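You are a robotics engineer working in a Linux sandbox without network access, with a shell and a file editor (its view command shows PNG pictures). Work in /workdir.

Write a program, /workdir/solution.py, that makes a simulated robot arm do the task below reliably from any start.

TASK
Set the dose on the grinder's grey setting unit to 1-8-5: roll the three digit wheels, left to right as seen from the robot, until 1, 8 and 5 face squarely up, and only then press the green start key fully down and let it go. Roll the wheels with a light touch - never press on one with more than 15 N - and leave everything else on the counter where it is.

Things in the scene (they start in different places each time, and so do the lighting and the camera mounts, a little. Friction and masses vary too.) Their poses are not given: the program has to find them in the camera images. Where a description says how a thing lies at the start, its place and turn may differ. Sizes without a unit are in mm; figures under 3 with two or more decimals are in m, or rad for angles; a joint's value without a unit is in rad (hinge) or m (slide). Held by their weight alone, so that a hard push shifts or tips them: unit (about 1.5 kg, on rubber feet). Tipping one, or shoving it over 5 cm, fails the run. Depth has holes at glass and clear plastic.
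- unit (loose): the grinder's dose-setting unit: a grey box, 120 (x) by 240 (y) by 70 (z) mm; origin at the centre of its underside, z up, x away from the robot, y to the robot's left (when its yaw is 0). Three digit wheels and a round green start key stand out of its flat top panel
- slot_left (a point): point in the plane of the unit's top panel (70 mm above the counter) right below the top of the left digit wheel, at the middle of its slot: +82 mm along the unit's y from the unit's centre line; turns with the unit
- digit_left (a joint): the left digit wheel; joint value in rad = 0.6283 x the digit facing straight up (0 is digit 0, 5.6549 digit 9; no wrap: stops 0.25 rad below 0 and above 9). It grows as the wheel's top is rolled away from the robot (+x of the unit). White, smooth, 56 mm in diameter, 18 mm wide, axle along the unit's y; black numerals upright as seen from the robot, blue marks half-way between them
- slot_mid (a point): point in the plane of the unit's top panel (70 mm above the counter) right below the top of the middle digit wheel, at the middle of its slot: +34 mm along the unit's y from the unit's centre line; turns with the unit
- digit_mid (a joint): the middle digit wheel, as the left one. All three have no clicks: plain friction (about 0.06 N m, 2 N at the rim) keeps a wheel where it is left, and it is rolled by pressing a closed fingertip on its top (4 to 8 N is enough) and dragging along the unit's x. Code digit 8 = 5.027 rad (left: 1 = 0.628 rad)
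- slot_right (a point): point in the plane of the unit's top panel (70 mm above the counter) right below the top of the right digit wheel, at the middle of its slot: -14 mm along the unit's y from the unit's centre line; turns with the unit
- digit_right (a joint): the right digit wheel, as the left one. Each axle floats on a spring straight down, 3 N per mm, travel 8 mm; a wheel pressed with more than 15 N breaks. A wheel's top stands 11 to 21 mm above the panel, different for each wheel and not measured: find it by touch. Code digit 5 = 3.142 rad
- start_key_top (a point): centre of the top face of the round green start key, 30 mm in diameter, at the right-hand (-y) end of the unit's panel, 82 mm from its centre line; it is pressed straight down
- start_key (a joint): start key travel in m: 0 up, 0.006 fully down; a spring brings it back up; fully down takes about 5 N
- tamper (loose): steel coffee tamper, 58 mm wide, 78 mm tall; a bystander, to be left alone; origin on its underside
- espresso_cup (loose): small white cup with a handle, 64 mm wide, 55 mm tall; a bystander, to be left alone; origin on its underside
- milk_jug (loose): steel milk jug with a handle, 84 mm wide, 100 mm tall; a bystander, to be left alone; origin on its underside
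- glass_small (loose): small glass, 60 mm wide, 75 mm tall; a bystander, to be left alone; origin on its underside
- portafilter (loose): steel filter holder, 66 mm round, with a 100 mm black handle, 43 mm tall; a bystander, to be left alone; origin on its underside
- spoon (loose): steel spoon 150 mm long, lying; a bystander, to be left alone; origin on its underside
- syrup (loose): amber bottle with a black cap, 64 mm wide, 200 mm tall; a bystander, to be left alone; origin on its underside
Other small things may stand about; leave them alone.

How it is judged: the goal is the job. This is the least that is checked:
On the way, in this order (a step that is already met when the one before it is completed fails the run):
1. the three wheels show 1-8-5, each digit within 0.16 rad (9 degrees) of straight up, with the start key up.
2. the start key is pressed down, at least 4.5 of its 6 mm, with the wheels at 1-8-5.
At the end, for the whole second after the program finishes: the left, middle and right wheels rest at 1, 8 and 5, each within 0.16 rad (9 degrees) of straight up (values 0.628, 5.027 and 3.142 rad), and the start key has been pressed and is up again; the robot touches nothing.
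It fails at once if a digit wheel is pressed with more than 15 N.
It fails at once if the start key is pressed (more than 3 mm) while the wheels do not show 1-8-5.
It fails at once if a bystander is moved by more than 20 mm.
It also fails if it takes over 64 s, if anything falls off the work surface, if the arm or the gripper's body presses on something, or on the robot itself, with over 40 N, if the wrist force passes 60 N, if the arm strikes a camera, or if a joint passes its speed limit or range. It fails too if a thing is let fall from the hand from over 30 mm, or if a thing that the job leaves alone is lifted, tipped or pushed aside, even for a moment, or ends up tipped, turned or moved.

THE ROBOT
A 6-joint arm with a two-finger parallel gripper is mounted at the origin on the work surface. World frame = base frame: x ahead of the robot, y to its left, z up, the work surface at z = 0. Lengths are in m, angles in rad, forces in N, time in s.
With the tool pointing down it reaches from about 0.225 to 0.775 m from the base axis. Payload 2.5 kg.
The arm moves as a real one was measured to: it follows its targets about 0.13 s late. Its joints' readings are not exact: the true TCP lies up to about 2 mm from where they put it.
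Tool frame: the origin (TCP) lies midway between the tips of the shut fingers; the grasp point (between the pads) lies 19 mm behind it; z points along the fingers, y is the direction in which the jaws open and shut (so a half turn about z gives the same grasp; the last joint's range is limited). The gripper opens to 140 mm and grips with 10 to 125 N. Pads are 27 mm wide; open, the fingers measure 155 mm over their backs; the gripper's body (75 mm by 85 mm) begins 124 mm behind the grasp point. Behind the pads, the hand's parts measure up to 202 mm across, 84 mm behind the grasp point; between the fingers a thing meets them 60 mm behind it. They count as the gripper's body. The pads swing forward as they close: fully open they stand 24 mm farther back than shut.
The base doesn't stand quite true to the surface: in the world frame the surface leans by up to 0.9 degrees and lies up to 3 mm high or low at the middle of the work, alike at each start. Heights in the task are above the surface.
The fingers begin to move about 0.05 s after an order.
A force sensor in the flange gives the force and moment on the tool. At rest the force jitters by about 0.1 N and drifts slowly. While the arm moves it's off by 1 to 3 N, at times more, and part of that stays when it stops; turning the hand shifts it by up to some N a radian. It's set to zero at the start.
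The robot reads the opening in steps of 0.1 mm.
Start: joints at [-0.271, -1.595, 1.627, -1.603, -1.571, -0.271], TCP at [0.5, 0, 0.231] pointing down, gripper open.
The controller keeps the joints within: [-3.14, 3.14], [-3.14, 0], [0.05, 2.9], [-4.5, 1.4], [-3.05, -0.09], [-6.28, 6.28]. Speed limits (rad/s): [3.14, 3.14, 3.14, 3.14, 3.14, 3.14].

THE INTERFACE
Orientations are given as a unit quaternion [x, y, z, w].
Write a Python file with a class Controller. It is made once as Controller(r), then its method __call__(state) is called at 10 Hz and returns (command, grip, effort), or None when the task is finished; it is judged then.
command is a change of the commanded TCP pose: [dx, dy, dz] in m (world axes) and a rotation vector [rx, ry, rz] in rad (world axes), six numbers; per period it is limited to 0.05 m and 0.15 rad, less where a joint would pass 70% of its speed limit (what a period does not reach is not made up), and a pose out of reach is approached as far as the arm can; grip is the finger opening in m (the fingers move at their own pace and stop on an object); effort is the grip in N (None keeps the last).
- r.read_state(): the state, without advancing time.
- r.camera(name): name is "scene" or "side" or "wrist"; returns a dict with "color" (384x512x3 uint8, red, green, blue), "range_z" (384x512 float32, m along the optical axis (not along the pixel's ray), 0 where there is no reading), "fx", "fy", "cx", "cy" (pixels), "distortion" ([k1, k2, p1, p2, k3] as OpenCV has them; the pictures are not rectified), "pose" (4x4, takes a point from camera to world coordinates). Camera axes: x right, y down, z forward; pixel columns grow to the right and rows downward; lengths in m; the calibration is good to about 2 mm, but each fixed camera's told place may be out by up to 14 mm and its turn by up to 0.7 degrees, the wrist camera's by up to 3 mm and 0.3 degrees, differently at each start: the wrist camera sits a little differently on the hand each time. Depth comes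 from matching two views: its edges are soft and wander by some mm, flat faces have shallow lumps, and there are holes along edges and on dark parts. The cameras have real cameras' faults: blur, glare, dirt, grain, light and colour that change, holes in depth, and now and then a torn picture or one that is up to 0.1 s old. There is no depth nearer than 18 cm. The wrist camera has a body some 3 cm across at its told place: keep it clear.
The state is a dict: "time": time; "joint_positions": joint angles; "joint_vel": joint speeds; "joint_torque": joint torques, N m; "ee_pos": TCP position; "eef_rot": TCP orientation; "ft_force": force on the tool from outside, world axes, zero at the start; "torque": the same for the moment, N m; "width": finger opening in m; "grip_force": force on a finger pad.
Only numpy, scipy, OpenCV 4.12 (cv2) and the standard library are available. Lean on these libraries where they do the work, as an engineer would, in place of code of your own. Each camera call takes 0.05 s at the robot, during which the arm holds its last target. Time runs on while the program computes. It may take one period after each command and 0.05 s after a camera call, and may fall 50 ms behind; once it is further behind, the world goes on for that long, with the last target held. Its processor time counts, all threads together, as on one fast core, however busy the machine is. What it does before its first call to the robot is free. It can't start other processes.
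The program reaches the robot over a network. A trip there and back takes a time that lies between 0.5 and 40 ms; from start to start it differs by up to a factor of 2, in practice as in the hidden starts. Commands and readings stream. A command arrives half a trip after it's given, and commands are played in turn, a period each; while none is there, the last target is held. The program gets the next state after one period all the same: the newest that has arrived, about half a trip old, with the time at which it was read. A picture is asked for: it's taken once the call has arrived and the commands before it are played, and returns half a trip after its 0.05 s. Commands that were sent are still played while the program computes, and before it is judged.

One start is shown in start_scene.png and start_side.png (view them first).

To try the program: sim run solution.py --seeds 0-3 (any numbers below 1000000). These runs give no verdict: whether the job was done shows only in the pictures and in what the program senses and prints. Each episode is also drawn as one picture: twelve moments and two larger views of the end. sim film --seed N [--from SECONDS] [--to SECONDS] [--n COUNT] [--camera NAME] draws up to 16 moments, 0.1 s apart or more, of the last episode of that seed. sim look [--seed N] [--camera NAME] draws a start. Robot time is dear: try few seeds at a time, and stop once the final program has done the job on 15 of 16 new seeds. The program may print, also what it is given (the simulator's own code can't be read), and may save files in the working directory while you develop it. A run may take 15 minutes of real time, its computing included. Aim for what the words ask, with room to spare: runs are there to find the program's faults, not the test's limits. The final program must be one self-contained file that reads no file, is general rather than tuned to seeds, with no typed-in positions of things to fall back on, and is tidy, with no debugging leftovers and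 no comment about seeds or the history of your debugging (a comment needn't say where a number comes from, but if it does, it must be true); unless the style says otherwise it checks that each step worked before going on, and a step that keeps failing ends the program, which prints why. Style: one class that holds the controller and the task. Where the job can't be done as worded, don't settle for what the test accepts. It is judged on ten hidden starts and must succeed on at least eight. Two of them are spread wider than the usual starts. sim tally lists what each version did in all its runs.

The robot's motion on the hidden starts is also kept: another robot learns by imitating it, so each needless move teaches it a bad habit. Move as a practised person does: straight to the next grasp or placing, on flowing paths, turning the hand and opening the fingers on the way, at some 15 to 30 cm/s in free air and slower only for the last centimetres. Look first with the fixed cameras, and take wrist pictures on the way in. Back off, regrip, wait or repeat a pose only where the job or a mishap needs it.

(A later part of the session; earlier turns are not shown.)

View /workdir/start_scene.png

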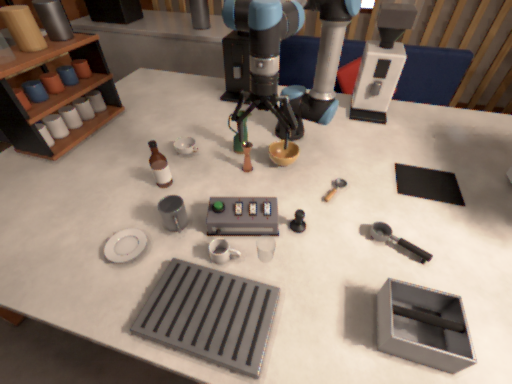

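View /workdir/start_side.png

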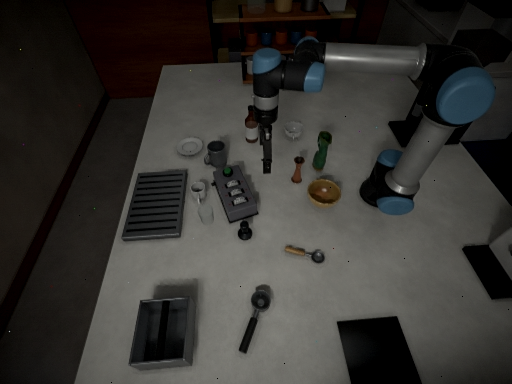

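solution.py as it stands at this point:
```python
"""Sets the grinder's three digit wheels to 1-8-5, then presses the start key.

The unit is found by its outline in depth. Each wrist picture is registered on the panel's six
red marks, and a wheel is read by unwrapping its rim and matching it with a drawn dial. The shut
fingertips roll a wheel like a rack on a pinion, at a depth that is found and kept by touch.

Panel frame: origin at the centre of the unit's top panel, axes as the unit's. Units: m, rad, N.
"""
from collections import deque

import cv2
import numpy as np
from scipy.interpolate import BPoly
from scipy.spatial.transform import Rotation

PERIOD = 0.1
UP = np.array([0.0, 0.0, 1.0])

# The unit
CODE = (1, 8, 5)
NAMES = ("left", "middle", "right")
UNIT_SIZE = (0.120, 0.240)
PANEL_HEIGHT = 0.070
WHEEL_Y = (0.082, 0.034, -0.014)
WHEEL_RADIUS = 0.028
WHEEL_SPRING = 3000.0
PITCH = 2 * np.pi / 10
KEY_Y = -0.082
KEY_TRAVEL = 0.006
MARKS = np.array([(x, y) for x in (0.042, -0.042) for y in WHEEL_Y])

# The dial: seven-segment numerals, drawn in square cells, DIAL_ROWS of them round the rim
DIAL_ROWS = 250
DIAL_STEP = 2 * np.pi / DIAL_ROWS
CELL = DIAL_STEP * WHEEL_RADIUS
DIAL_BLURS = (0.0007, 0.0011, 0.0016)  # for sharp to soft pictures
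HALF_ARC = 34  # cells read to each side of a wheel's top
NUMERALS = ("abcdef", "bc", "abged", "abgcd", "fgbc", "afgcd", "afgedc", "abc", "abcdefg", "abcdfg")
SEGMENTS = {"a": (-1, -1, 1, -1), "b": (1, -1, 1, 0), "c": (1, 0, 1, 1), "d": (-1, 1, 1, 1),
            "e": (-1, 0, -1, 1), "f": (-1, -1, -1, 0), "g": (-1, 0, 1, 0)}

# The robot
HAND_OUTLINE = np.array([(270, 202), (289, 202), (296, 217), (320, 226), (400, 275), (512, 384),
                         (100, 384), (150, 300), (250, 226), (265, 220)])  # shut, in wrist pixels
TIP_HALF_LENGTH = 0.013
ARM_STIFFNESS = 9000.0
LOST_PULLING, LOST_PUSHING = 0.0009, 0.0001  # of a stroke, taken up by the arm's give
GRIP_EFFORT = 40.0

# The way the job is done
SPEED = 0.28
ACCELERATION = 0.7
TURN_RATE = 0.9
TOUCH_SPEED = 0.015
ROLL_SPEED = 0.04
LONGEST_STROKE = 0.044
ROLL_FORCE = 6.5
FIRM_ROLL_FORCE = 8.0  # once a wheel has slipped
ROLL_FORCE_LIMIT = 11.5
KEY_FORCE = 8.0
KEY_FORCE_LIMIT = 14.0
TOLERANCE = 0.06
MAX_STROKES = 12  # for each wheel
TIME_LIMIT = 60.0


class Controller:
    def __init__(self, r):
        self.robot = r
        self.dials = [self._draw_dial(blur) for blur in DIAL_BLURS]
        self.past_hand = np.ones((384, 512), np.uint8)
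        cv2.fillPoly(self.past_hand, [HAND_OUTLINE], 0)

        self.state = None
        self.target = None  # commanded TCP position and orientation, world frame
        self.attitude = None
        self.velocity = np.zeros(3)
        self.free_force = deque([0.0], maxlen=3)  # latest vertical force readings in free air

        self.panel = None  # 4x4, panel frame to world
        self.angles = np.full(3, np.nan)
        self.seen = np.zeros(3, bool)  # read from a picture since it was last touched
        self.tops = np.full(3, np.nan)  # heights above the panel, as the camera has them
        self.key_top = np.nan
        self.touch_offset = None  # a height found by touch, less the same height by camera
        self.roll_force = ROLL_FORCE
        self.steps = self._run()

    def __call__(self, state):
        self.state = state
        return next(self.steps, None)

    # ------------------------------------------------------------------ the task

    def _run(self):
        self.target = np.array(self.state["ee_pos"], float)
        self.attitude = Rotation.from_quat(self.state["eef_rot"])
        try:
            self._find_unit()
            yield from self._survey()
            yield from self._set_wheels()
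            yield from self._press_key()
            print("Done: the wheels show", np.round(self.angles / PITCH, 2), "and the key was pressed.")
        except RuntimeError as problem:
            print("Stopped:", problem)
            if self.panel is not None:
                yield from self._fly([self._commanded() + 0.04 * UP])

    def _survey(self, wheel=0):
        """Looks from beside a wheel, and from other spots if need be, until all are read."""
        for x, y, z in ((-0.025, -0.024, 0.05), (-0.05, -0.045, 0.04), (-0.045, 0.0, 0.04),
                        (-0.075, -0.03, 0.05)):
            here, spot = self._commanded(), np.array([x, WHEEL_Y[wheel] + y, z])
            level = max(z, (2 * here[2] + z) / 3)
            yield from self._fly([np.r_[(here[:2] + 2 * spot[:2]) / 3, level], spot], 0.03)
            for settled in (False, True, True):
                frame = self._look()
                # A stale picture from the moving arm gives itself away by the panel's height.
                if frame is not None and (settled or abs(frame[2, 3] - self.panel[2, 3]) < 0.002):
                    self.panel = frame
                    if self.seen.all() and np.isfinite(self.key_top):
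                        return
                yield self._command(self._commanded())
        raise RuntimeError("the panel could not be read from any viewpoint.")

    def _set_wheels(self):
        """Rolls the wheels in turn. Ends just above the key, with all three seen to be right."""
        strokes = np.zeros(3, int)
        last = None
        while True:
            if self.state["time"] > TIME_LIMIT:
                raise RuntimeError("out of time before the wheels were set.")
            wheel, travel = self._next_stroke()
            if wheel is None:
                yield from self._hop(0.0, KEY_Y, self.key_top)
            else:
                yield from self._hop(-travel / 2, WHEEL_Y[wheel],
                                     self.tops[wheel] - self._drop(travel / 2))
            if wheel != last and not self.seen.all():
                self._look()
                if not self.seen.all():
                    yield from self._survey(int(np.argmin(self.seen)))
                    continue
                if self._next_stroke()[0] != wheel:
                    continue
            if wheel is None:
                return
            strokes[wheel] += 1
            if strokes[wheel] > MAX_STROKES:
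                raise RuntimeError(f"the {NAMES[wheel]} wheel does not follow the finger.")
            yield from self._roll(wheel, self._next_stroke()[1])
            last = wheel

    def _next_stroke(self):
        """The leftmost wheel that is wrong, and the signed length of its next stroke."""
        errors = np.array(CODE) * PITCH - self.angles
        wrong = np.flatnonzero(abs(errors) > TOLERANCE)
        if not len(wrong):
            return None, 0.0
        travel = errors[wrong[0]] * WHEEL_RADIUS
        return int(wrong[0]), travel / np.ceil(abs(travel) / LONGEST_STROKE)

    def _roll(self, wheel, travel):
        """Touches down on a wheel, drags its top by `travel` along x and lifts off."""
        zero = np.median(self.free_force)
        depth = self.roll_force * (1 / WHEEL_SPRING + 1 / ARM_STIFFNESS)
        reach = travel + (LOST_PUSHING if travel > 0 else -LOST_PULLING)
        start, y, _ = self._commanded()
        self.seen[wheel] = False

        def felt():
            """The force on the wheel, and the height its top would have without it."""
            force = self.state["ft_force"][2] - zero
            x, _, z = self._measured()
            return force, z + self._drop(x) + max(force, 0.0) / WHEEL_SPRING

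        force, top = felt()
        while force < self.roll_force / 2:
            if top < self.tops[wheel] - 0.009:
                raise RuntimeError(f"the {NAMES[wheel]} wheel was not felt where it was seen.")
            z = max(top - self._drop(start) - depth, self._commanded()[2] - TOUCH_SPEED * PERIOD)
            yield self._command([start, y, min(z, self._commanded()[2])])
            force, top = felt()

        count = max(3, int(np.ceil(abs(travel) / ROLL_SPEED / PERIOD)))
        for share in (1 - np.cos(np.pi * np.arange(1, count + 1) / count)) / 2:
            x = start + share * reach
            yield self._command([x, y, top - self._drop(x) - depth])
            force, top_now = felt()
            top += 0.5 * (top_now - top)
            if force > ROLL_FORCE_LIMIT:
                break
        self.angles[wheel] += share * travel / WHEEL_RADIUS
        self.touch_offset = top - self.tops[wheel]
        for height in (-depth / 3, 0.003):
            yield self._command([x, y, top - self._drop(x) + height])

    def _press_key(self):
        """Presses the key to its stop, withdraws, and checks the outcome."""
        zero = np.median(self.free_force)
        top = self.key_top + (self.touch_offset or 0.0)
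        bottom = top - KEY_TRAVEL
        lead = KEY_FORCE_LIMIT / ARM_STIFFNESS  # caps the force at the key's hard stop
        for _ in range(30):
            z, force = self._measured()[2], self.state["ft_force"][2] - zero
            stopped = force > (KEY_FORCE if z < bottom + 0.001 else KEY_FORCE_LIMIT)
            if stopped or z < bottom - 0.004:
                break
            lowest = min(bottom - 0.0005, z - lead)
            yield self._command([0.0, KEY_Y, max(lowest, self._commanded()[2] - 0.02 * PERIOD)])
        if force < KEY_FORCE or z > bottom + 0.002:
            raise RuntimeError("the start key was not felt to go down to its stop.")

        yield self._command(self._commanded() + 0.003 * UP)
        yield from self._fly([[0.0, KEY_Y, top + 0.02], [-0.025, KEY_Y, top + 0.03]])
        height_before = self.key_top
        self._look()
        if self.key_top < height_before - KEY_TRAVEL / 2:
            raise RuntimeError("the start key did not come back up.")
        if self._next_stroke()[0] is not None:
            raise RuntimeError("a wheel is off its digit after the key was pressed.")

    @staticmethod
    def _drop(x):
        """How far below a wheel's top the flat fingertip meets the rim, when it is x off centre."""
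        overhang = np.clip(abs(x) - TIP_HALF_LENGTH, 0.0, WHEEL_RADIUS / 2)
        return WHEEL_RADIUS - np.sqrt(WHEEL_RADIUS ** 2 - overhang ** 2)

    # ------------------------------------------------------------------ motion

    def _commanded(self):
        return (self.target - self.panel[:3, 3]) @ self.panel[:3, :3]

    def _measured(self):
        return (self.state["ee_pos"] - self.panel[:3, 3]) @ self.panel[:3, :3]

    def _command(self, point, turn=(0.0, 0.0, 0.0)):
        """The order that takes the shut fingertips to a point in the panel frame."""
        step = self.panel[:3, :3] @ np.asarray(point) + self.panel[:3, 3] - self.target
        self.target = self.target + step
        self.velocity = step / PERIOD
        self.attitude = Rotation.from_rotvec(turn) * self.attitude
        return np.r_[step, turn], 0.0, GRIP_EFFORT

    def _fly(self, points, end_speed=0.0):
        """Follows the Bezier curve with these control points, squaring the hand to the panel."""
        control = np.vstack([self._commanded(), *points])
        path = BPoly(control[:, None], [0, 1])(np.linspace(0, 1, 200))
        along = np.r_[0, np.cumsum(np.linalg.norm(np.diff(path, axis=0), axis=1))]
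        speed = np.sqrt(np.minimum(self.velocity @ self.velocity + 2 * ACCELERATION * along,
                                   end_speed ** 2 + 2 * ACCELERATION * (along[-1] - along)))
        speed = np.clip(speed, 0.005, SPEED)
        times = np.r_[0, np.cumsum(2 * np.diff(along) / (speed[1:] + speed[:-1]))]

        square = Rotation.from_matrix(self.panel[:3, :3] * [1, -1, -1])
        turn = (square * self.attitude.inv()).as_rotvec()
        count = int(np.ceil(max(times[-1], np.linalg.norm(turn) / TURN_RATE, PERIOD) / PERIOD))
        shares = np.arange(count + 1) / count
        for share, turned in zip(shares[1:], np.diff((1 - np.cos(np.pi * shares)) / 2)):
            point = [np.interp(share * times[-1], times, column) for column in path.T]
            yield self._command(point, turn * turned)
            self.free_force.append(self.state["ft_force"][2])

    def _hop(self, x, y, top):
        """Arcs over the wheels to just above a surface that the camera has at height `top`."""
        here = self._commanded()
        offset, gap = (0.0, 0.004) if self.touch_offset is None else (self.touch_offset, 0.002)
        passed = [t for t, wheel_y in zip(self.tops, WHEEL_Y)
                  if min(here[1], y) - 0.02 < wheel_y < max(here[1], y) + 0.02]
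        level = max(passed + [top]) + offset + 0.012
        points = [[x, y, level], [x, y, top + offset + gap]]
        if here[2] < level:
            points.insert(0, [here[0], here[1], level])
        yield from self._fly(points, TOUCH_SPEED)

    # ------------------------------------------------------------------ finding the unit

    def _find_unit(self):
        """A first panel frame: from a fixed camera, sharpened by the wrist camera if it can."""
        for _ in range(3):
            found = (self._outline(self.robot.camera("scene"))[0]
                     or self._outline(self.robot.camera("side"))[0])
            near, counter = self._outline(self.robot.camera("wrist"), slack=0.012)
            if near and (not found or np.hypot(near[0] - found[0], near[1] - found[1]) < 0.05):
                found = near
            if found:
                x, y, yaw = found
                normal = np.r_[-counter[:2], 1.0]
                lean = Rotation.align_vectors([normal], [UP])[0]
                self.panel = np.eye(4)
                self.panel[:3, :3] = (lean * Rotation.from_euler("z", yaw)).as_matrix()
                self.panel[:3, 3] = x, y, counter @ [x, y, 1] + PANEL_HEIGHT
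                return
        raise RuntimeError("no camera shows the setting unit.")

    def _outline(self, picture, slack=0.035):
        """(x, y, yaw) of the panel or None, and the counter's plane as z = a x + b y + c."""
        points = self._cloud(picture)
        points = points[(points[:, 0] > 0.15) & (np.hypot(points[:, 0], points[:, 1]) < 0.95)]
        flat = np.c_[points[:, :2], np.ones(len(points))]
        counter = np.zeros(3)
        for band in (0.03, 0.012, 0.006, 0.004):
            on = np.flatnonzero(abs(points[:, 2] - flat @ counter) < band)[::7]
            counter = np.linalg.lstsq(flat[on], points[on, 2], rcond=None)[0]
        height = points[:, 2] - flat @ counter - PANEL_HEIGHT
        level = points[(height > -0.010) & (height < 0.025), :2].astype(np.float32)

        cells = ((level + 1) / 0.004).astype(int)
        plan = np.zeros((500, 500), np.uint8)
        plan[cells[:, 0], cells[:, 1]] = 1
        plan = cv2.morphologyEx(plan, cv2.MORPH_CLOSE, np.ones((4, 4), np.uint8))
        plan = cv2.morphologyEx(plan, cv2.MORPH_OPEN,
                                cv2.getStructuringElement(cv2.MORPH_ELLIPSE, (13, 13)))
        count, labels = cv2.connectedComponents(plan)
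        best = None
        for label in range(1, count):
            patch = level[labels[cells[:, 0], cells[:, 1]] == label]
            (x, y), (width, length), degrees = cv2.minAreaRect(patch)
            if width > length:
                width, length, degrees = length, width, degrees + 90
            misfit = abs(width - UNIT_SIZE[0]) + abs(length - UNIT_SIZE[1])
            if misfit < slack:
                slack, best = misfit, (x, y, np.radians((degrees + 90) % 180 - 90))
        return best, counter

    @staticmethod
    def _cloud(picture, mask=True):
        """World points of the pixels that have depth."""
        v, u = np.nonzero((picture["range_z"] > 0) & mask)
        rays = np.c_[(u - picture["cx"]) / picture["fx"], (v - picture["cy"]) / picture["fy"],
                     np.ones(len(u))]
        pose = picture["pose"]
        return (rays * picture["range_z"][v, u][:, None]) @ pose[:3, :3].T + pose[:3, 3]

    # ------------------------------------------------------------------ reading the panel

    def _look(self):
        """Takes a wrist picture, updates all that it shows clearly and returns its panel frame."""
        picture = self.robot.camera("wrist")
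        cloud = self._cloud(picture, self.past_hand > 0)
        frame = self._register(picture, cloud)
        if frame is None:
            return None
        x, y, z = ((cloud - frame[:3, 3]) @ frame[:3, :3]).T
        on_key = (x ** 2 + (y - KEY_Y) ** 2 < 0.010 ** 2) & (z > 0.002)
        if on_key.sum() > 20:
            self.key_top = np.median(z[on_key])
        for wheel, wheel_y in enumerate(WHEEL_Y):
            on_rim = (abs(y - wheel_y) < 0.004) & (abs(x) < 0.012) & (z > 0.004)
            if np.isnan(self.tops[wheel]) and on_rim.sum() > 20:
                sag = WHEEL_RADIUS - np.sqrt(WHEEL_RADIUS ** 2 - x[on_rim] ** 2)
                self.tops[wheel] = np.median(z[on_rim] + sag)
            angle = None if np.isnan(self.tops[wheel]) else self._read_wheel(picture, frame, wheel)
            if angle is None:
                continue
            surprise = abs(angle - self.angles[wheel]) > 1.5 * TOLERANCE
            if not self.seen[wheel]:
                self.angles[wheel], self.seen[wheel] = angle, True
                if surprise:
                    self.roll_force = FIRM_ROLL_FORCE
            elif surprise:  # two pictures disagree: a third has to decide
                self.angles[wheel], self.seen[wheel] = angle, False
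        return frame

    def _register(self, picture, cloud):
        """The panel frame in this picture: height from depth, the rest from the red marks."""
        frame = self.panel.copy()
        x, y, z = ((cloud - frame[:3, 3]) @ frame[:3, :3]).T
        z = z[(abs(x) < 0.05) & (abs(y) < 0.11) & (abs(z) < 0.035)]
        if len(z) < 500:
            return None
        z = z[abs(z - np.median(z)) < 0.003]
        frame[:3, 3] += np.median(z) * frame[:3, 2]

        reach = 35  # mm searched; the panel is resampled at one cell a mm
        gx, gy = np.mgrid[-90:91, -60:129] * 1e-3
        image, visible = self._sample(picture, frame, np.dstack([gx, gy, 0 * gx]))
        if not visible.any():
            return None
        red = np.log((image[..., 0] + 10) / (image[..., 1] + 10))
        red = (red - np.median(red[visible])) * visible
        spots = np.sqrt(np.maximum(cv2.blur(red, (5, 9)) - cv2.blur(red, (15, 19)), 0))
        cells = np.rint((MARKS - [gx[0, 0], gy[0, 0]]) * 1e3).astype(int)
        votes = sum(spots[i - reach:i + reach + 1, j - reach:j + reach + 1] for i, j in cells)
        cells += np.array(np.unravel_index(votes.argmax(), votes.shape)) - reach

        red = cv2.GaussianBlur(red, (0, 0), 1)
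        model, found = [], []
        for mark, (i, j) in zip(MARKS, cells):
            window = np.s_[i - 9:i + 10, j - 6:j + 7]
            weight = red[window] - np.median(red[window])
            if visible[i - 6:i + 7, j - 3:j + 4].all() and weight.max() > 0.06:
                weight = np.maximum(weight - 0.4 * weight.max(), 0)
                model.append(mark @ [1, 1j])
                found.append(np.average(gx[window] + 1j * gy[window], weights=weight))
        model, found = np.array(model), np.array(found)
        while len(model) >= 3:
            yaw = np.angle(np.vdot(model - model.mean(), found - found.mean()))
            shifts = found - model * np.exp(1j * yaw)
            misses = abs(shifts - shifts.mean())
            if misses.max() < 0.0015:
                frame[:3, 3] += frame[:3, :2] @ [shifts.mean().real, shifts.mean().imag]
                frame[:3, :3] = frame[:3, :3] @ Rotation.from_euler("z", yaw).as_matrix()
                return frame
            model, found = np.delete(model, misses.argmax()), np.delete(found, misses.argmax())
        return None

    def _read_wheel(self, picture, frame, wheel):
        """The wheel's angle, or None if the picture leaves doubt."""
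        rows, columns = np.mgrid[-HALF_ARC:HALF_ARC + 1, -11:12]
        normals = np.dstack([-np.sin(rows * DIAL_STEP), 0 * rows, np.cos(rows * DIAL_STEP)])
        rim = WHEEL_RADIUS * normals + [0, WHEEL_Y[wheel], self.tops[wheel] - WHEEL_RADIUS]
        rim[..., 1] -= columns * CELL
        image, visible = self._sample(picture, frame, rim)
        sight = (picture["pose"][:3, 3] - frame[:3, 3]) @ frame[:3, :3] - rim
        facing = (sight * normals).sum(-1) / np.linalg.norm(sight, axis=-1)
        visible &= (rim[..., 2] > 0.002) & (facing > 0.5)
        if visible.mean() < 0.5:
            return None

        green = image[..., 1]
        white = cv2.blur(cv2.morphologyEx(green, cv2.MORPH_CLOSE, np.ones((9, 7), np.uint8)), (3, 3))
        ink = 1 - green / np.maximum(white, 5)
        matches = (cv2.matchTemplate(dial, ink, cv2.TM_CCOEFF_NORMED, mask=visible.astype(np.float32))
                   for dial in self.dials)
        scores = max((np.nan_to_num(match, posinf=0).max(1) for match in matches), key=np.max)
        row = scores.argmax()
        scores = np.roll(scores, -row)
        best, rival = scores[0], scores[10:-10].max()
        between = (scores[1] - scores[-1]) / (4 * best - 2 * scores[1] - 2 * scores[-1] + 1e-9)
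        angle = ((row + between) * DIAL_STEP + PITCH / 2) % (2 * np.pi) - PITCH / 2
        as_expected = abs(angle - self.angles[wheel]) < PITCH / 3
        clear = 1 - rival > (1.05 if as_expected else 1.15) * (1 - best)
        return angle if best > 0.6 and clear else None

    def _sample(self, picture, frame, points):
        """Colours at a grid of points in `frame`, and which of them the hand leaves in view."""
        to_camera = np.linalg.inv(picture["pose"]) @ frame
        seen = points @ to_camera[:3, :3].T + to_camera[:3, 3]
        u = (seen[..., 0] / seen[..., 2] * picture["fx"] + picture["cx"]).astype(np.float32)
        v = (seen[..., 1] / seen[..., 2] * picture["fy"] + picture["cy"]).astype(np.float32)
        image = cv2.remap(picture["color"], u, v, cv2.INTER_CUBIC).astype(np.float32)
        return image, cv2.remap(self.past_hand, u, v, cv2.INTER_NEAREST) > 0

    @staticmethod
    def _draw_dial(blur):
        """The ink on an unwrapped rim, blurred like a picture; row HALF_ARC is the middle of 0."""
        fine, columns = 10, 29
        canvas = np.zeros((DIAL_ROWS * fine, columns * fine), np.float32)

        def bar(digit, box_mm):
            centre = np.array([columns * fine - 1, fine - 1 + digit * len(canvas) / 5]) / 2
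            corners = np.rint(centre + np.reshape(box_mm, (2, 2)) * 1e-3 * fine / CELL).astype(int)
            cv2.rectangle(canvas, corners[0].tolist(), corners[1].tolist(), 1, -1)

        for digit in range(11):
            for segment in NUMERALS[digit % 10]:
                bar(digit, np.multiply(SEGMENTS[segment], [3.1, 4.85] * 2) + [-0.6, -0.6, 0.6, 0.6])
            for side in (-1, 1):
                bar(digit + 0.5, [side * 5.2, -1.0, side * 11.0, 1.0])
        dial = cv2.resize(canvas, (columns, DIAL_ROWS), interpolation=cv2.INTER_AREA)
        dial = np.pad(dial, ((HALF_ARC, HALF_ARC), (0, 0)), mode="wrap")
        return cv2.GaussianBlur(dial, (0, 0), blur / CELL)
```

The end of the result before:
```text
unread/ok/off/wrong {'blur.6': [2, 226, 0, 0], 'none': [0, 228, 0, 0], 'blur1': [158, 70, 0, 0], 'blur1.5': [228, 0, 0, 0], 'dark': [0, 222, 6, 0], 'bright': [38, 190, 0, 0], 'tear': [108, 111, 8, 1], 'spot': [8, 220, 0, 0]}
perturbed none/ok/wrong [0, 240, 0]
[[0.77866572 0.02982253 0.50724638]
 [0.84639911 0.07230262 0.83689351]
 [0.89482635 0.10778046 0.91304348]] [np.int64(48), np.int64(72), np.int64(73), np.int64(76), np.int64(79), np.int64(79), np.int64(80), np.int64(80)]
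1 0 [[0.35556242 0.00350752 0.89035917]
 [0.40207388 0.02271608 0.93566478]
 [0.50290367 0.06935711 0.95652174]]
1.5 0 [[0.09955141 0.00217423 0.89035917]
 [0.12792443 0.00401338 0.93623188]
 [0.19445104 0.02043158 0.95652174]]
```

```bash
cd /workdir; cp solution.py sol_a.py; python3 - <<'E'
s=open('solution.py').read()
a=s.index("        green = image[..., 1]"); b=s.index("        matches =")
s=s[:a]+'''        ink = self._contrast(image[..., 1], visible)
'''+s[b:]
s=s.replace('''    def _sample(self''','''    @staticmethod
    def _contrast(brightness, valid):
        """Brightness over its local mean along the rim, which takes out the lighting."""
        total, weight = (cv2.GaussianBlur(layer.astype(np.float32), (1, 0), 1, sigmaY=SIG)
                         for layer in (brightness * valid, valid))
        return brightness * weight / np.maximum(total, 1e-3)

    def _sample(self''')
s=s.replace('''    @staticmethod
    def _draw_dial(blur):''','''    def _draw_dial(self, blur):''')
s=s.replace('''        dial = np.pad(dial, ((HALF_ARC, HALF_ARC), (0, 0)), mode="wrap")
        return cv2.GaussianBlur(dial, (0, 0), blur / CELL)
''','''        dial = cv2.GaussianBlur(1 - 0.8 * np.vstack([dial] * 3), (0, 0), blur / CELL)
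        dial = self._contrast(dial, np.ones_like(dial))
        return dial[DIAL_ROWS - HALF_ARC:2 * DIAL_ROWS + HALF_ARC]
''')
open('sol_b.py','w').write(s)
E
for S in 3 5 9; do echo SIG $S; sed "s/SIG/$S/" sol_b.py > solution.py; python3 stress.py; done
```

```text
SIG 3
unread/ok/off/wrong {'blur.6': [2, 226, 0, 0], 'none': [0, 228, 0, 0], 'blur1': [6, 222, 0, 0], 'blur1.5': [185, 43, 0, 0], 'dark': [36, 188, 4, 0], 'bright': [44, 184, 0, 0], 'tear': [107, 108, 12, 1], 'spot': [7, 221, 0, 0]}
perturbed none/ok/wrong [0, 240, 0]
[[0.76160353 0.02461517 0.50724638]
 [0.80597691 0.04240228 0.83689351]
 [0.8625963  0.07954907 0.91304348]] [np.int64(48), np.int64(72), np.int64(73), np.int64(76), np.int64(79), np.int64(79), np.int64(80), np.int64(80)]
1 0 [[0.59966487 0.00113112 0.89035917]
 [0.70808586 0.05492036 0.93566478]
 [0.78483203 0.10941273 0.95652174]]
1.5 0 [[3.28146935e-01 5.36441803e-07 8.90359168e-01]
 [3.60481060e-01 1.09405845e-02 9.36231884e-01]
 [4.88889277e-01 5.76553345e-02 9.56521739e-01]]
SIG 5
unread/ok/off/wrong {'blur.6': [1, 227, 0, 0], 'none': [0, 228, 0, 0], 'blur1': [9, 219, 0, 0], 'blur1.5': [140, 88, 0, 0], 'dark': [8, 216, 4, 0], 'bright': [38, 190, 0, 0], 'tear': [102, 113, 12, 1], 'spot': [4, 223, 1, 0]}
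perturbed none/ok/wrong [0, 240, 0]
[[0.76547921 0.0382809  0.50724638]
 [0.82725093 0.06854362 0.83689351]
 [0.87153429 0.10301024 0.91304348]] [np.int64(48), np.int64(72), np.int64(73), np.int64(76), np.int64(79), np.int64(79), np.int64(80), np.int64(80)]
1 0 [[5.96244812e-01 7.13288784e-04 8.90359168e-01]
 [7.34865904e-01 5.53449273e-02 9.35664776e-01]
 [7.95753181e-01 1.12631559e-01 9.56521739e-01]]
1.5 0 [[3.63245636e-01 7.80344009e-04 8.90359168e-01]
 [4.58221298e-01 1.58584714e-02 9.36231884e-01]
 [5.64167947e-01 6.84324801e-02 9.56521739e-01]]
SIG 9
unread/ok/off/wrong {'blur.6': [3, 224, 0, 0], 'none': [0, 227, 0, 0], 'blur1': [27, 200, 0, 0], 'blur1.5': [149, 77, 0, 1], 'dark': [4, 218, 5, 0], 'bright': [39, 188, 0, 0], 'tear': [99, 116, 11, 1], 'spot': [10, 217, 0, 0]}
perturbed none/ok/wrong [0, 240, 0]
[[0.75324327 0.04205596 0.50724638]
 [0.79616971 0.06667284 0.84057971]
 [0.86762238 0.10647702 0.91304348]] [np.int64(48), np.int64(72), np.int64(73), np.int64(76), np.int64(79), np.int64(79), np.int64(80), np.int64(80)]
1 0 [[0.56958121 0.00354832 0.89035917]
 [0.68592205 0.02800572 0.93566478]
 [0.75629216 0.08438671 0.95652174]]
1.5 0 [[0.40139508 0.00313637 0.89035917]
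 [0.46635622 0.008618   0.93623188]
 [0.54938099 0.05017513 0.95652174]]
```

```bash
cd /workdir; sed "s/SIG/5/" sol_b.py > solution.py; python3 - <<'E'
s=open('solution.py').read()
def rep(a,b):
    global s
    assert s.count(a)==1,a
    s=s.replace(a,b)
rep('''            print("Done: the wheels show", np.round(self.angles / PITCH, 2), "and the key was pressed.")
''','''            print(f"Done: key pressed with the wheels at {np.round(self.angles / PITCH, 2)}; "
                  f"most force felt on a wheel {self.peak_force:.1f} N.")
''')
rep("        self.roll_force = ROLL_FORCE\n","        self.roll_force = ROLL_FORCE\n        self.peak_force = 0.0\n")
rep('''            x, _, z = self._measured()
''','''            self.peak_force = max(self.peak_force, force)
            x, _, z = self._measured()
''')
rep('''"""The ink on an unwrapped rim, blurred like a picture; row HALF_ARC is the middle of 0."""''','''"""The contrast of an unwrapped, blurred rim; row HALF_ARC is the middle of the 0."""''')
rep('''        ink = self._contrast(image[..., 1], visible)
        matches = (cv2.matchTemplate(dial, ink, cv2.TM_CCOEFF_NORMED, mask=visible.astype(np.float32))
                   for dial in self.dials)
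''','''        strip, mask = self._contrast(image[..., 1], visible), visible.astype(np.float32)
        matches = (cv2.matchTemplate(dial, strip, cv2.TM_CCOEFF_NORMED, mask=mask)
                   for dial in self.dials)
''')
rep("        row = scores.argmax()\n","        row = scores.argmax()\n")
open('solution.py','w').write(s)
E
sed -n 66,235p solution.py; sim run solution.py --seeds 100-115
```

```text

class Controller:
    def __init__(self, r):
        self.robot = r
        self.dials = [self._draw_dial(blur) for blur in DIAL_BLURS]
        self.past_hand = np.ones((384, 512), np.uint8)
        cv2.fillPoly(self.past_hand, [HAND_OUTLINE], 0)

        self.state = None
        self.target = None  # commanded TCP position and orientation, world frame
        self.attitude = None
        self.velocity = np.zeros(3)
        self.free_force = deque([0.0], maxlen=3)  # latest vertical force readings in free air

        self.panel = None  # 4x4, panel frame to world
        self.angles = np.full(3, np.nan)
        self.seen = np.zeros(3, bool)  # read from a picture since it was last touched
        self.tops = np.full(3, np.nan)  # heights above the panel, as the camera has them
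        self.key_top = np.nan
        self.touch_offset = None  # a height found by touch, less the same height by camera
        self.roll_force = ROLL_FORCE
        self.peak_force = 0.0
        self.steps = self._run()

    def __call__(self, state):
        self.state = state
        return next(self.steps, None)

    # ------------------------------------------------------------------ the task

    def _run(self):
        self.target = np.array(self.state["ee_pos"], float)
        self.attitude = Rotation.from_quat(self.state["eef_rot"])
        try:
            self._find_unit()
            yield from self._survey()
            yield from self._set_wheels()
            yield from self._press_key()
            print(f"Done: key pressed with the wheels at {np.round(self.angles / PITCH, 2)}; "
                  f"most force felt on a wheel {self.peak_force:.1f} N.")
        except RuntimeError as problem:
            print("Stopped:", problem)
            if self.panel is not None:
                yield from self._fly([self._commanded() + 0.04 * UP])

    def _survey(self, wheel=0):
        """Looks from beside a wheel, and from other spots if need be, until all are read."""
        for x, y, z in ((-0.025, -0.024, 0.05), (-0.05, -0.045, 0.04), (-0.045, 0.0, 0.04),
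                        (-0.075, -0.03, 0.05)):
            here, spot = self._commanded(), np.array([x, WHEEL_Y[wheel] + y, z])
            level = max(z, (2 * here[2] + z) / 3)
            yield from self._fly([np.r_[(here[:2] + 2 * spot[:2]) / 3, level], spot], 0.03)
            for settled in (False, True, True):
                frame = self._look()
                # A stale picture from the moving arm gives itself away by the panel's height.
                if frame is not None and (settled or abs(frame[2, 3] - self.panel[2, 3]) < 0.002):
                    self.panel = frame
                    if self.seen.all() and np.isfinite(self.key_top):
                        return
                yield self._command(self._commanded())
        raise RuntimeError("the panel could not be read from any viewpoint.")

    def _set_wheels(self):
        """Rolls the wheels in turn. Ends just above the key, with all three seen to be right."""
        strokes = np.zeros(3, int)
        last = None
        while True:
            if self.state["time"] > TIME_LIMIT:
                raise RuntimeError("out of time before the wheels were set.")
            wheel, travel = self._next_stroke()
            if wheel is None:
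                yield from self._hop(0.0, KEY_Y, self.key_top)
            else:
                yield from self._hop(-travel / 2, WHEEL_Y[wheel],
                                     self.tops[wheel] - self._drop(travel / 2))
            if wheel != last and not self.seen.all():
                self._look()
                if not self.seen.all():
                    yield from self._survey(int(np.argmin(self.seen)))
                    continue
                if self._next_stroke()[0] != wheel:
                    continue
            if wheel is None:
                return
            strokes[wheel] += 1
            if strokes[wheel] > MAX_STROKES:
                raise RuntimeError(f"the {NAMES[wheel]} wheel does not follow the finger.")
            yield from self._roll(wheel, self._next_stroke()[1])
            last = wheel

    def _next_stroke(self):
        """The leftmost wheel that is wrong, and the signed length of its next stroke."""
        errors = np.array(CODE) * PITCH - self.angles
        wrong = np.flatnonzero(abs(errors) > TOLERANCE)
        if not len(wrong):
            return None, 0.0
        travel = errors[wrong[0]] * WHEEL_RADIUS
        return int(wrong[0]), travel / np.ceil(abs(travel) / LONGEST_STROKE)

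    def _roll(self, wheel, travel):
        """Touches down on a wheel, drags its top by `travel` along x and lifts off."""
        zero = np.median(self.free_force)
        depth = self.roll_force * (1 / WHEEL_SPRING + 1 / ARM_STIFFNESS)
        reach = travel + (LOST_PUSHING if travel > 0 else -LOST_PULLING)
        start, y, _ = self._commanded()
        self.seen[wheel] = False

        def felt():
            """The force on the wheel, and the height its top would have without it."""
            force = self.state["ft_force"][2] - zero
            self.peak_force = max(self.peak_force, force)
            x, _, z = self._measured()
            return force, z + self._drop(x) + max(force, 0.0) / WHEEL_SPRING

        force, top = felt()
        while force < self.roll_force / 2:
            if top < self.tops[wheel] - 0.009:
                raise RuntimeError(f"the {NAMES[wheel]} wheel was not felt where it was seen.")
            z = max(top - self._drop(start) - depth, self._commanded()[2] - TOUCH_SPEED * PERIOD)
            yield self._command([start, y, min(z, self._commanded()[2])])
            force, top = felt()

        count = max(3, int(np.ceil(abs(travel) / ROLL_SPEED / PERIOD)))
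        for share in (1 - np.cos(np.pi * np.arange(1, count + 1) / count)) / 2:
            x = start + share * reach
            yield self._command([x, y, top - self._drop(x) - depth])
            force, top_now = felt()
            top += 0.5 * (top_now - top)
            if force > ROLL_FORCE_LIMIT:
                break
        self.angles[wheel] += share * travel / WHEEL_RADIUS
        self.touch_offset = top - self.tops[wheel]
        for height in (-depth / 3, 0.003):
            yield self._command([x, y, top - self._drop(x) + height])

    def _press_key(self):
        """Presses the key to its stop, withdraws, and checks the outcome."""
        zero = np.median(self.free_force)
        top = self.key_top + (self.touch_offset or 0.0)
        bottom = top - KEY_TRAVEL
        lead = KEY_FORCE_LIMIT / ARM_STIFFNESS  # caps the force at the key's hard stop
        for _ in range(30):
            z, force = self._measured()[2], self.state["ft_force"][2] - zero
            stopped = force > (KEY_FORCE if z < bottom + 0.001 else KEY_FORCE_LIMIT)
            if stopped or z < bottom - 0.004:
                break
            lowest = min(bottom - 0.0005, z - lead)
            yield self._command([0.0, KEY_Y, max(lowest, self._commanded()[2] - 0.02 * PERIOD)])
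        if force < KEY_FORCE or z > bottom + 0.002:
            raise RuntimeError("the start key was not felt to go down to its stop.")

        yield self._command(self._commanded() + 0.003 * UP)
        yield from self._fly([[0.0, KEY_Y, top + 0.02], [-0.025, KEY_Y, top + 0.03]])
        height_before = self.key_top
        self._look()
        if self.key_top < height_before - KEY_TRAVEL / 2:
            raise RuntimeError("the start key did not come back up.")
        if self._next_stroke()[0] is not None:
            raise RuntimeError("a wheel is off its digit after the key was pressed.")

    @staticmethod
    def _drop(x):
        """How far below a wheel's top the flat fingertip meets the rim, when it is x off centre."""
        overhang = np.clip(abs(x) - TIP_HALF_LENGTH, 0.0, WHEEL_RADIUS / 2)
        return WHEEL_RADIUS - np.sqrt(WHEEL_RADIUS ** 2 - overhang ** 2)

    # ------------------------------------------------------------------ motion

    def _commanded(self):
        return (self.target - self.panel[:3, 3]) @ self.panel[:3, :3]
seed 100: ran (11.36 s)
  peaks (forces smoothed over 0.04 s; joint_speed as a share of its limit): {'wrist_N': 13.79, 'joint_speed': 0.18}
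  printed:
    Done: key pressed with the wheels at [1.   8.04 5.07]; most force felt on a wheel 8.2 N.
seed 101: ran (12.06 s)
  peaks (forces smoothed over 0.04 s; joint_speed as a share of its limit): {'wrist_N': 14.87, 'joint_speed': 0.19}
  printed:
    Done: key pressed with the wheels at [0.99 8.   4.99]; most force felt on a wheel 8.1 N.
seed 102: ran (13.87 s)
  peaks (forces smoothed over 0.04 s; joint_speed as a share of its limit): {'wrist_N': 17.21, 'joint_speed': 0.35}
  printed:
    Done: key pressed with the wheels at [1.   7.98 5.  ]; most force felt on a wheel 7.7 N.
seed 103: ran (11.77 s)
  peaks (forces smoothed over 0.04 s; joint_speed as a share of its limit): {'wrist_N': 11.46, 'joint_speed': 0.23}
  printed:
    Done: key pressed with the wheels at [0.99 7.98 5.03]; most force felt on a wheel 8.0 N.
seed 104: ran (12.06 s)
  peaks (forces smoothed over 0.04 s; joint_speed as a share of its limit): {'wrist_N': 9.27, 'joint_speed': 0.2}
  printed:
    Done: key pressed with the wheels at [1.   8.   5.03]; most force felt on a wheel 7.8 N.
seed 105: ran (12.16 s)
  peaks (forces smoothed over 0.04 s; joint_speed as a share of its limit): {'wrist_N': 10.6, 'joint_speed': 0.15}
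  printed:
    Done: key pressed with the wheels at [0.99 8.04 5.02]; most force felt on a wheel 7.5 N.
seed 106: ran (12.97 s)
  peaks (forces smoothed over 0.04 s; joint_speed as a share of its limit): {'wrist_N': 16.24, 'joint_speed': 0.16}
  printed:
    Done: key pressed with the wheels at [1.02 7.99 4.97]; most force felt on a wheel 7.9 N.
seed 107: ran (11.86 s)
  peaks (forces smoothed over 0.04 s; joint_speed as a share of its limit): {'wrist_N': 14.97, 'joint_speed': 0.22}
  printed:
    Done: key pressed with the wheels at [0.99 7.97 4.99]; most force felt on a wheel 8.0 N.
seed 108: ran (12.56 s)
  peaks (forces smoothed over 0.04 s; joint_speed as a share of its limit): {'wrist_N': 12.85, 'joint_speed': 0.14}
  printed:
    Done: key pressed with the wheels at [0.98 8.   5.  ]; most force felt on a wheel 7.6 N.
seed 109: ran (13.66 s)
  peaks (forces smoothed over 0.04 s; joint_speed as a share of its limit): {'wrist_N': 14.66, 'joint_speed': 0.19}
  printed:
    Done: key pressed with the wheels at [1.   8.   5.01]; most force felt on a wheel 7.9 N.
seed 110: ran (10.46 s)
  peaks (forces smoothed over 0.04 s; joint_speed as a share of its limit): {'wrist_N': 15.25, 'joint_speed': 0.16}
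  printed:
    Done: key pressed with the wheels at [0.99 8.   5.  ]; most force felt on a wheel 7.7 N.
seed 111: ran (14.07 s)
  peaks (forces smoothed over 0.04 s; joint_speed as a share of its limit): {'wrist_N': 10.66, 'joint_speed': 0.24}
  printed:
    Done: key pressed with the wheels at [1.01 7.97 5.01]; most force felt on a wheel 7.8 N.
seed 112: ran (12.47 s)
  peaks (forces smoothed over 0.04 s; joint_speed as a share of its limit): {'wrist_N': 15.41, 'joint_speed': 0.18}
  printed:
    Done: key pressed with the wheels at [0.96 7.99 5.02]; most force felt on a wheel 7.6 N.
seed 113: ran (12.16 s)
  peaks (forces smoothed over 0.04 s; joint_speed as a share of its limit): {'wrist_N': 18.9, 'joint_speed': 0.19}
  printed:
    Done: key pressed with the wheels at [0.97 8.01 4.98]; most force felt on a wheel 7.8 N.
seed 114: ran (13.97 s)
  peaks (forces smoothed over 0.04 s; joint_speed as a share of its limit): {'wrist_N': 14.39, 'joint_speed': 0.18}
  printed:
    Done: key pressed with the wheels at [1.01 7.99 5.01]; most force felt on a wheel 7.6 N.
seed 115: ran (10.16 s)
  peaks (forces smoothed over 0.04 s; joint_speed as a share of its limit): {'wrist_N': 9.6, 'joint_speed': 0.18}
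  printed:
    Done: key pressed with the wheels at [1.   8.03 5.  ]; most force felt on a wheel 7.2 N.
seed 100 drawn, picture: /workdir/pics/film_50_100.png
seed 101 drawn, picture: /workdir/pics/film_50_101.png
seed 102 drawn, picture: /workdir/pics/film_50_102.png
seed 103 drawn, picture: /workdir/pics/film_50_103.png
seed 104 drawn, picture: /workdir/pics/film_50_104.png
seed 105 drawn, picture: /workdir/pics/film_50_105.png
seed 106 drawn, picture: /workdir/pics/film_50_106.png
seed 107 drawn, picture: /workdir/pics/film_50_107.png
seed 108 drawn, picture: /workdir/pics/film_50_108.png
seed 109 drawn, picture: /workdir/pics/film_50_109.png
seed 110 drawn, picture: /workdir/pics/film_50_110.png
seed 111 drawn, picture: /workdir/pics/film_50_111.png
seed 112 drawn, picture: /workdir/pics/film_50_112.png
seed 113 drawn, picture: /workdir/pics/film_50_113.png
seed 114 drawn, picture: /workdir/pics/film_50_114.png
seed 115 drawn, picture: /workdir/pics/film_50_115.png
16 run
```

```bash
cd /workdir; python3 - <<'E'
import cv2,numpy as np
I=[cv2.imread(f'pics/film_50_{s}.png') for s in range(100,116)]
cv2.imwrite('pics/a.png',np.vstack([np.hstack([cv2.resize(i[825:955,135:365],None,fx=2.2,fy=2.2,interpolation=cv2.INTER_CUBIC) for i in I[r*4:r*4+4]]) for r in range(4)]))
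cv2.imwrite('pics/b.png',np.vstack([np.hstack([cv2.resize(cv2.absdiff(i[40:200,50:270],i[490:650,950:1170]),None,fx=2,fy=2)*2 for i in I[r*4:r*4+4]]) for r in range(4)]))
E
sim tally; rm -f t1.py t2.py sol_a.py sol_b.py p2.py probe.py; grep -n -i "seed\|debug\|open(" solution.py
```

View /workdir/pics/a.png

View /workdir/pics/b.png

```text
version 1, probe.py: 12 runs, on seeds 0-11; peak wrist force 0 N, highest fall 0 mm, largest shift of a thing to be left alone 0 mm
version 2, probe.py: 4 runs, on seeds 0-3; peak wrist force 1 N, highest fall 0 mm, largest shift of a thing to be left alone 0 mm
version 3, p2.py: 2 runs, on seeds 0,3; peak wrist force 7 N, highest fall 0 mm, largest shift of a thing to be left alone 0 mm
version 4, dev.py: 4 runs, on seeds 0-3; peak wrist force 17 N, highest fall 0 mm, largest shift of a thing to be left alone 0 mm
version 5, dev.py: 8 runs, on seeds 4-11; peak wrist force 16 N, highest fall 0 mm, largest shift of a thing to be left alone 0 mm
version 6, t1.py: 2 runs, on seeds 20-21; peak wrist force 13 N, highest fall 0 mm, largest shift of a thing to be left alone 0 mm
version 7, t2.py: 2 runs, on seeds 22-23; peak wrist force 19 N, highest fall 0 mm, largest shift of a thing to be left alone 0 mm
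version 8, solution.py as it stands: 16 runs, on seeds 100-115; peak wrist force 19 N, highest fall 0 mm, largest shift of a thing to be left alone 0 mm
```

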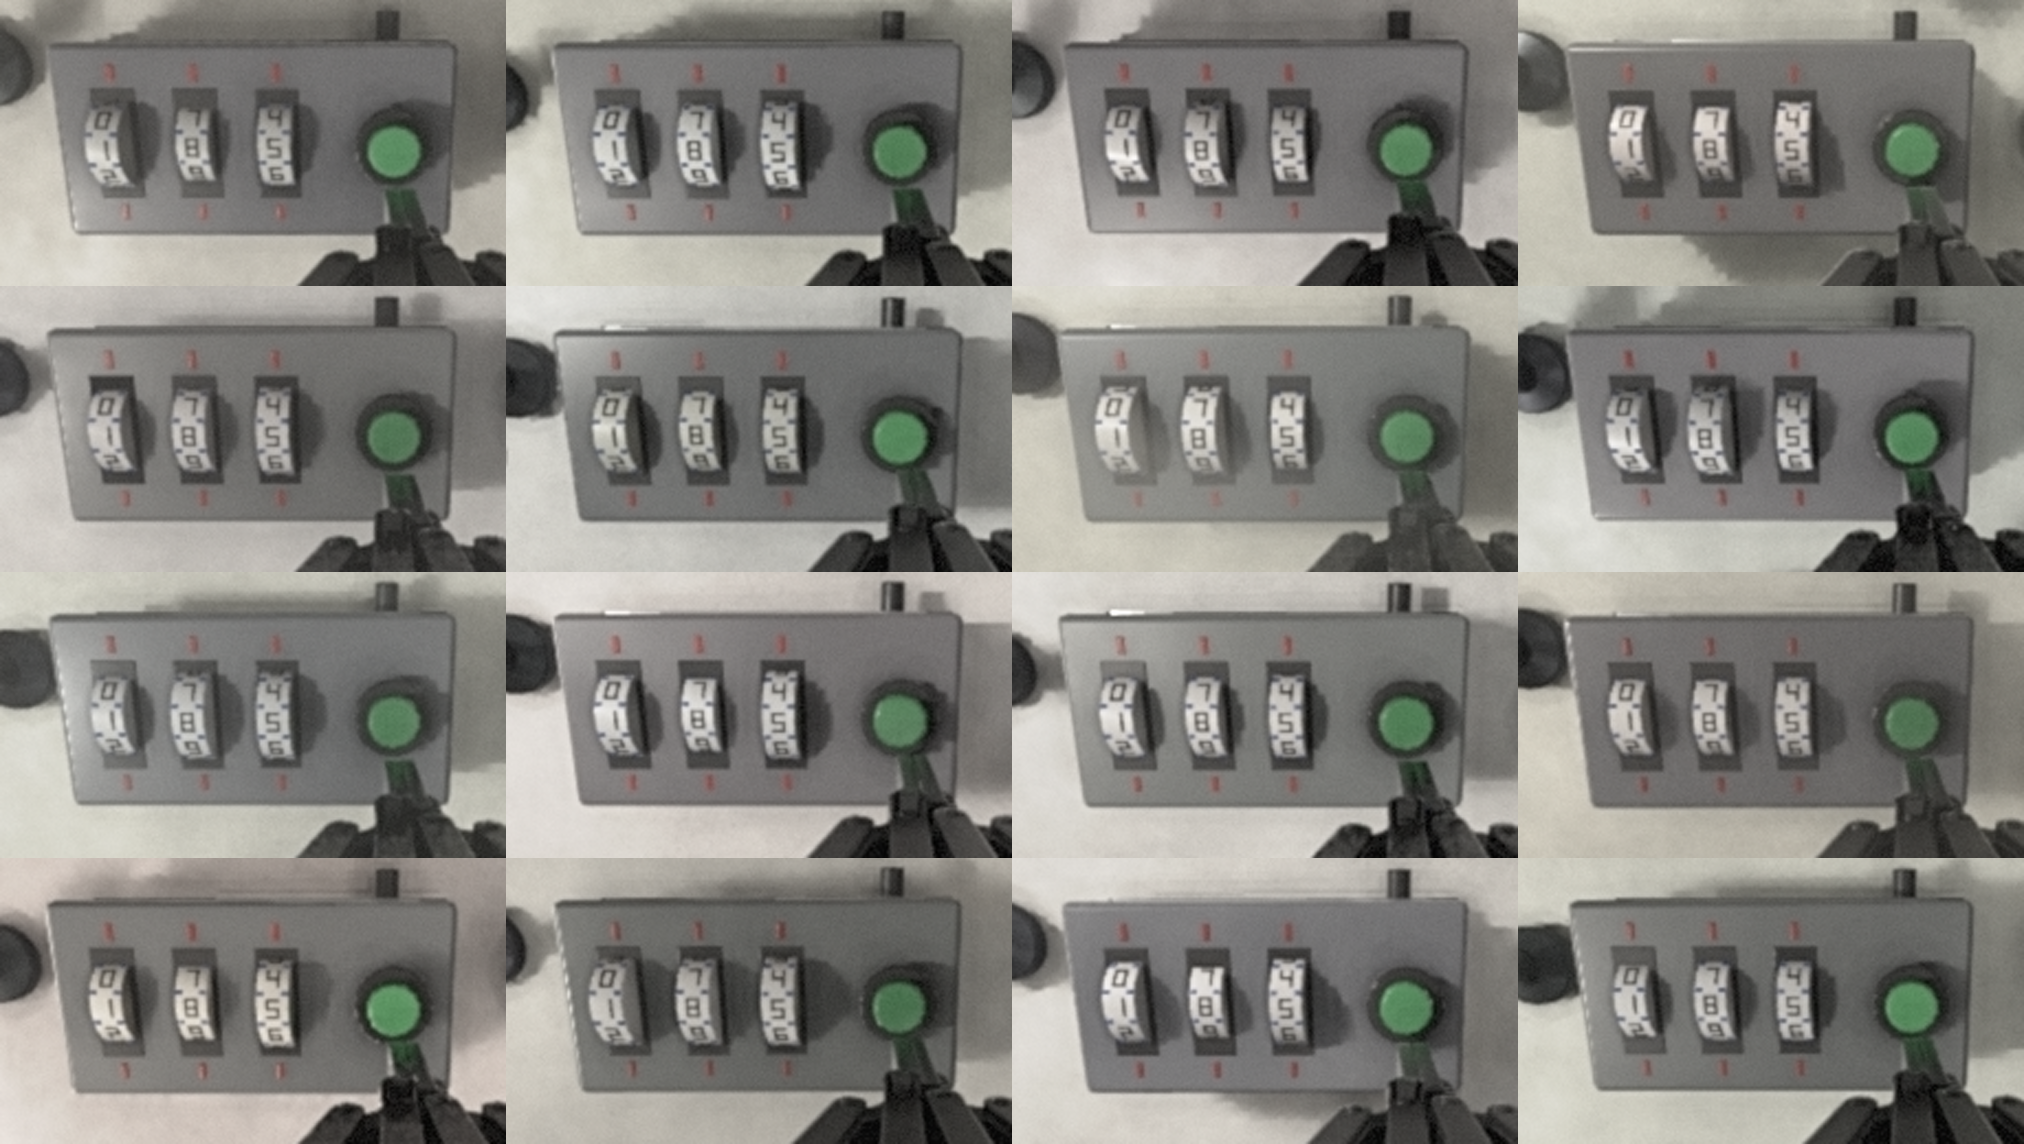

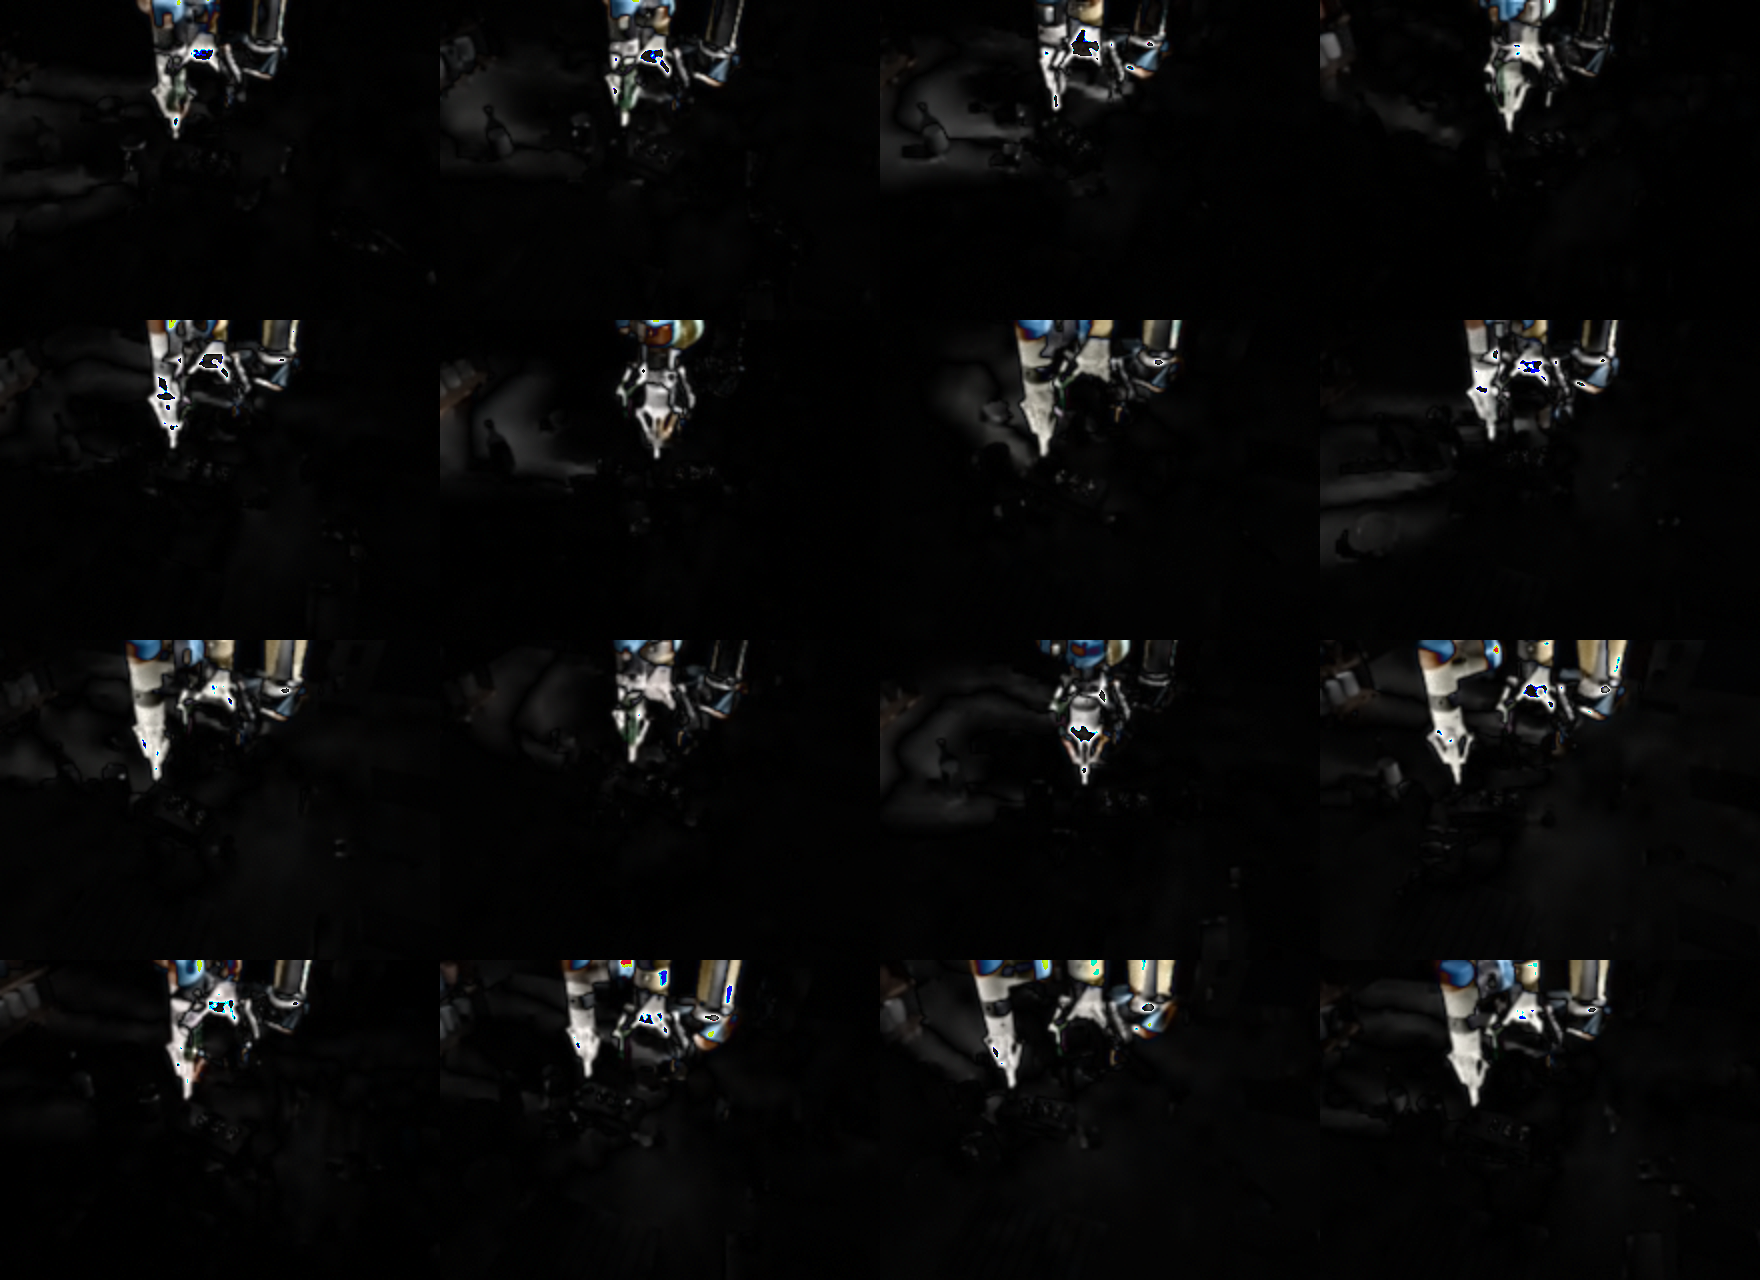

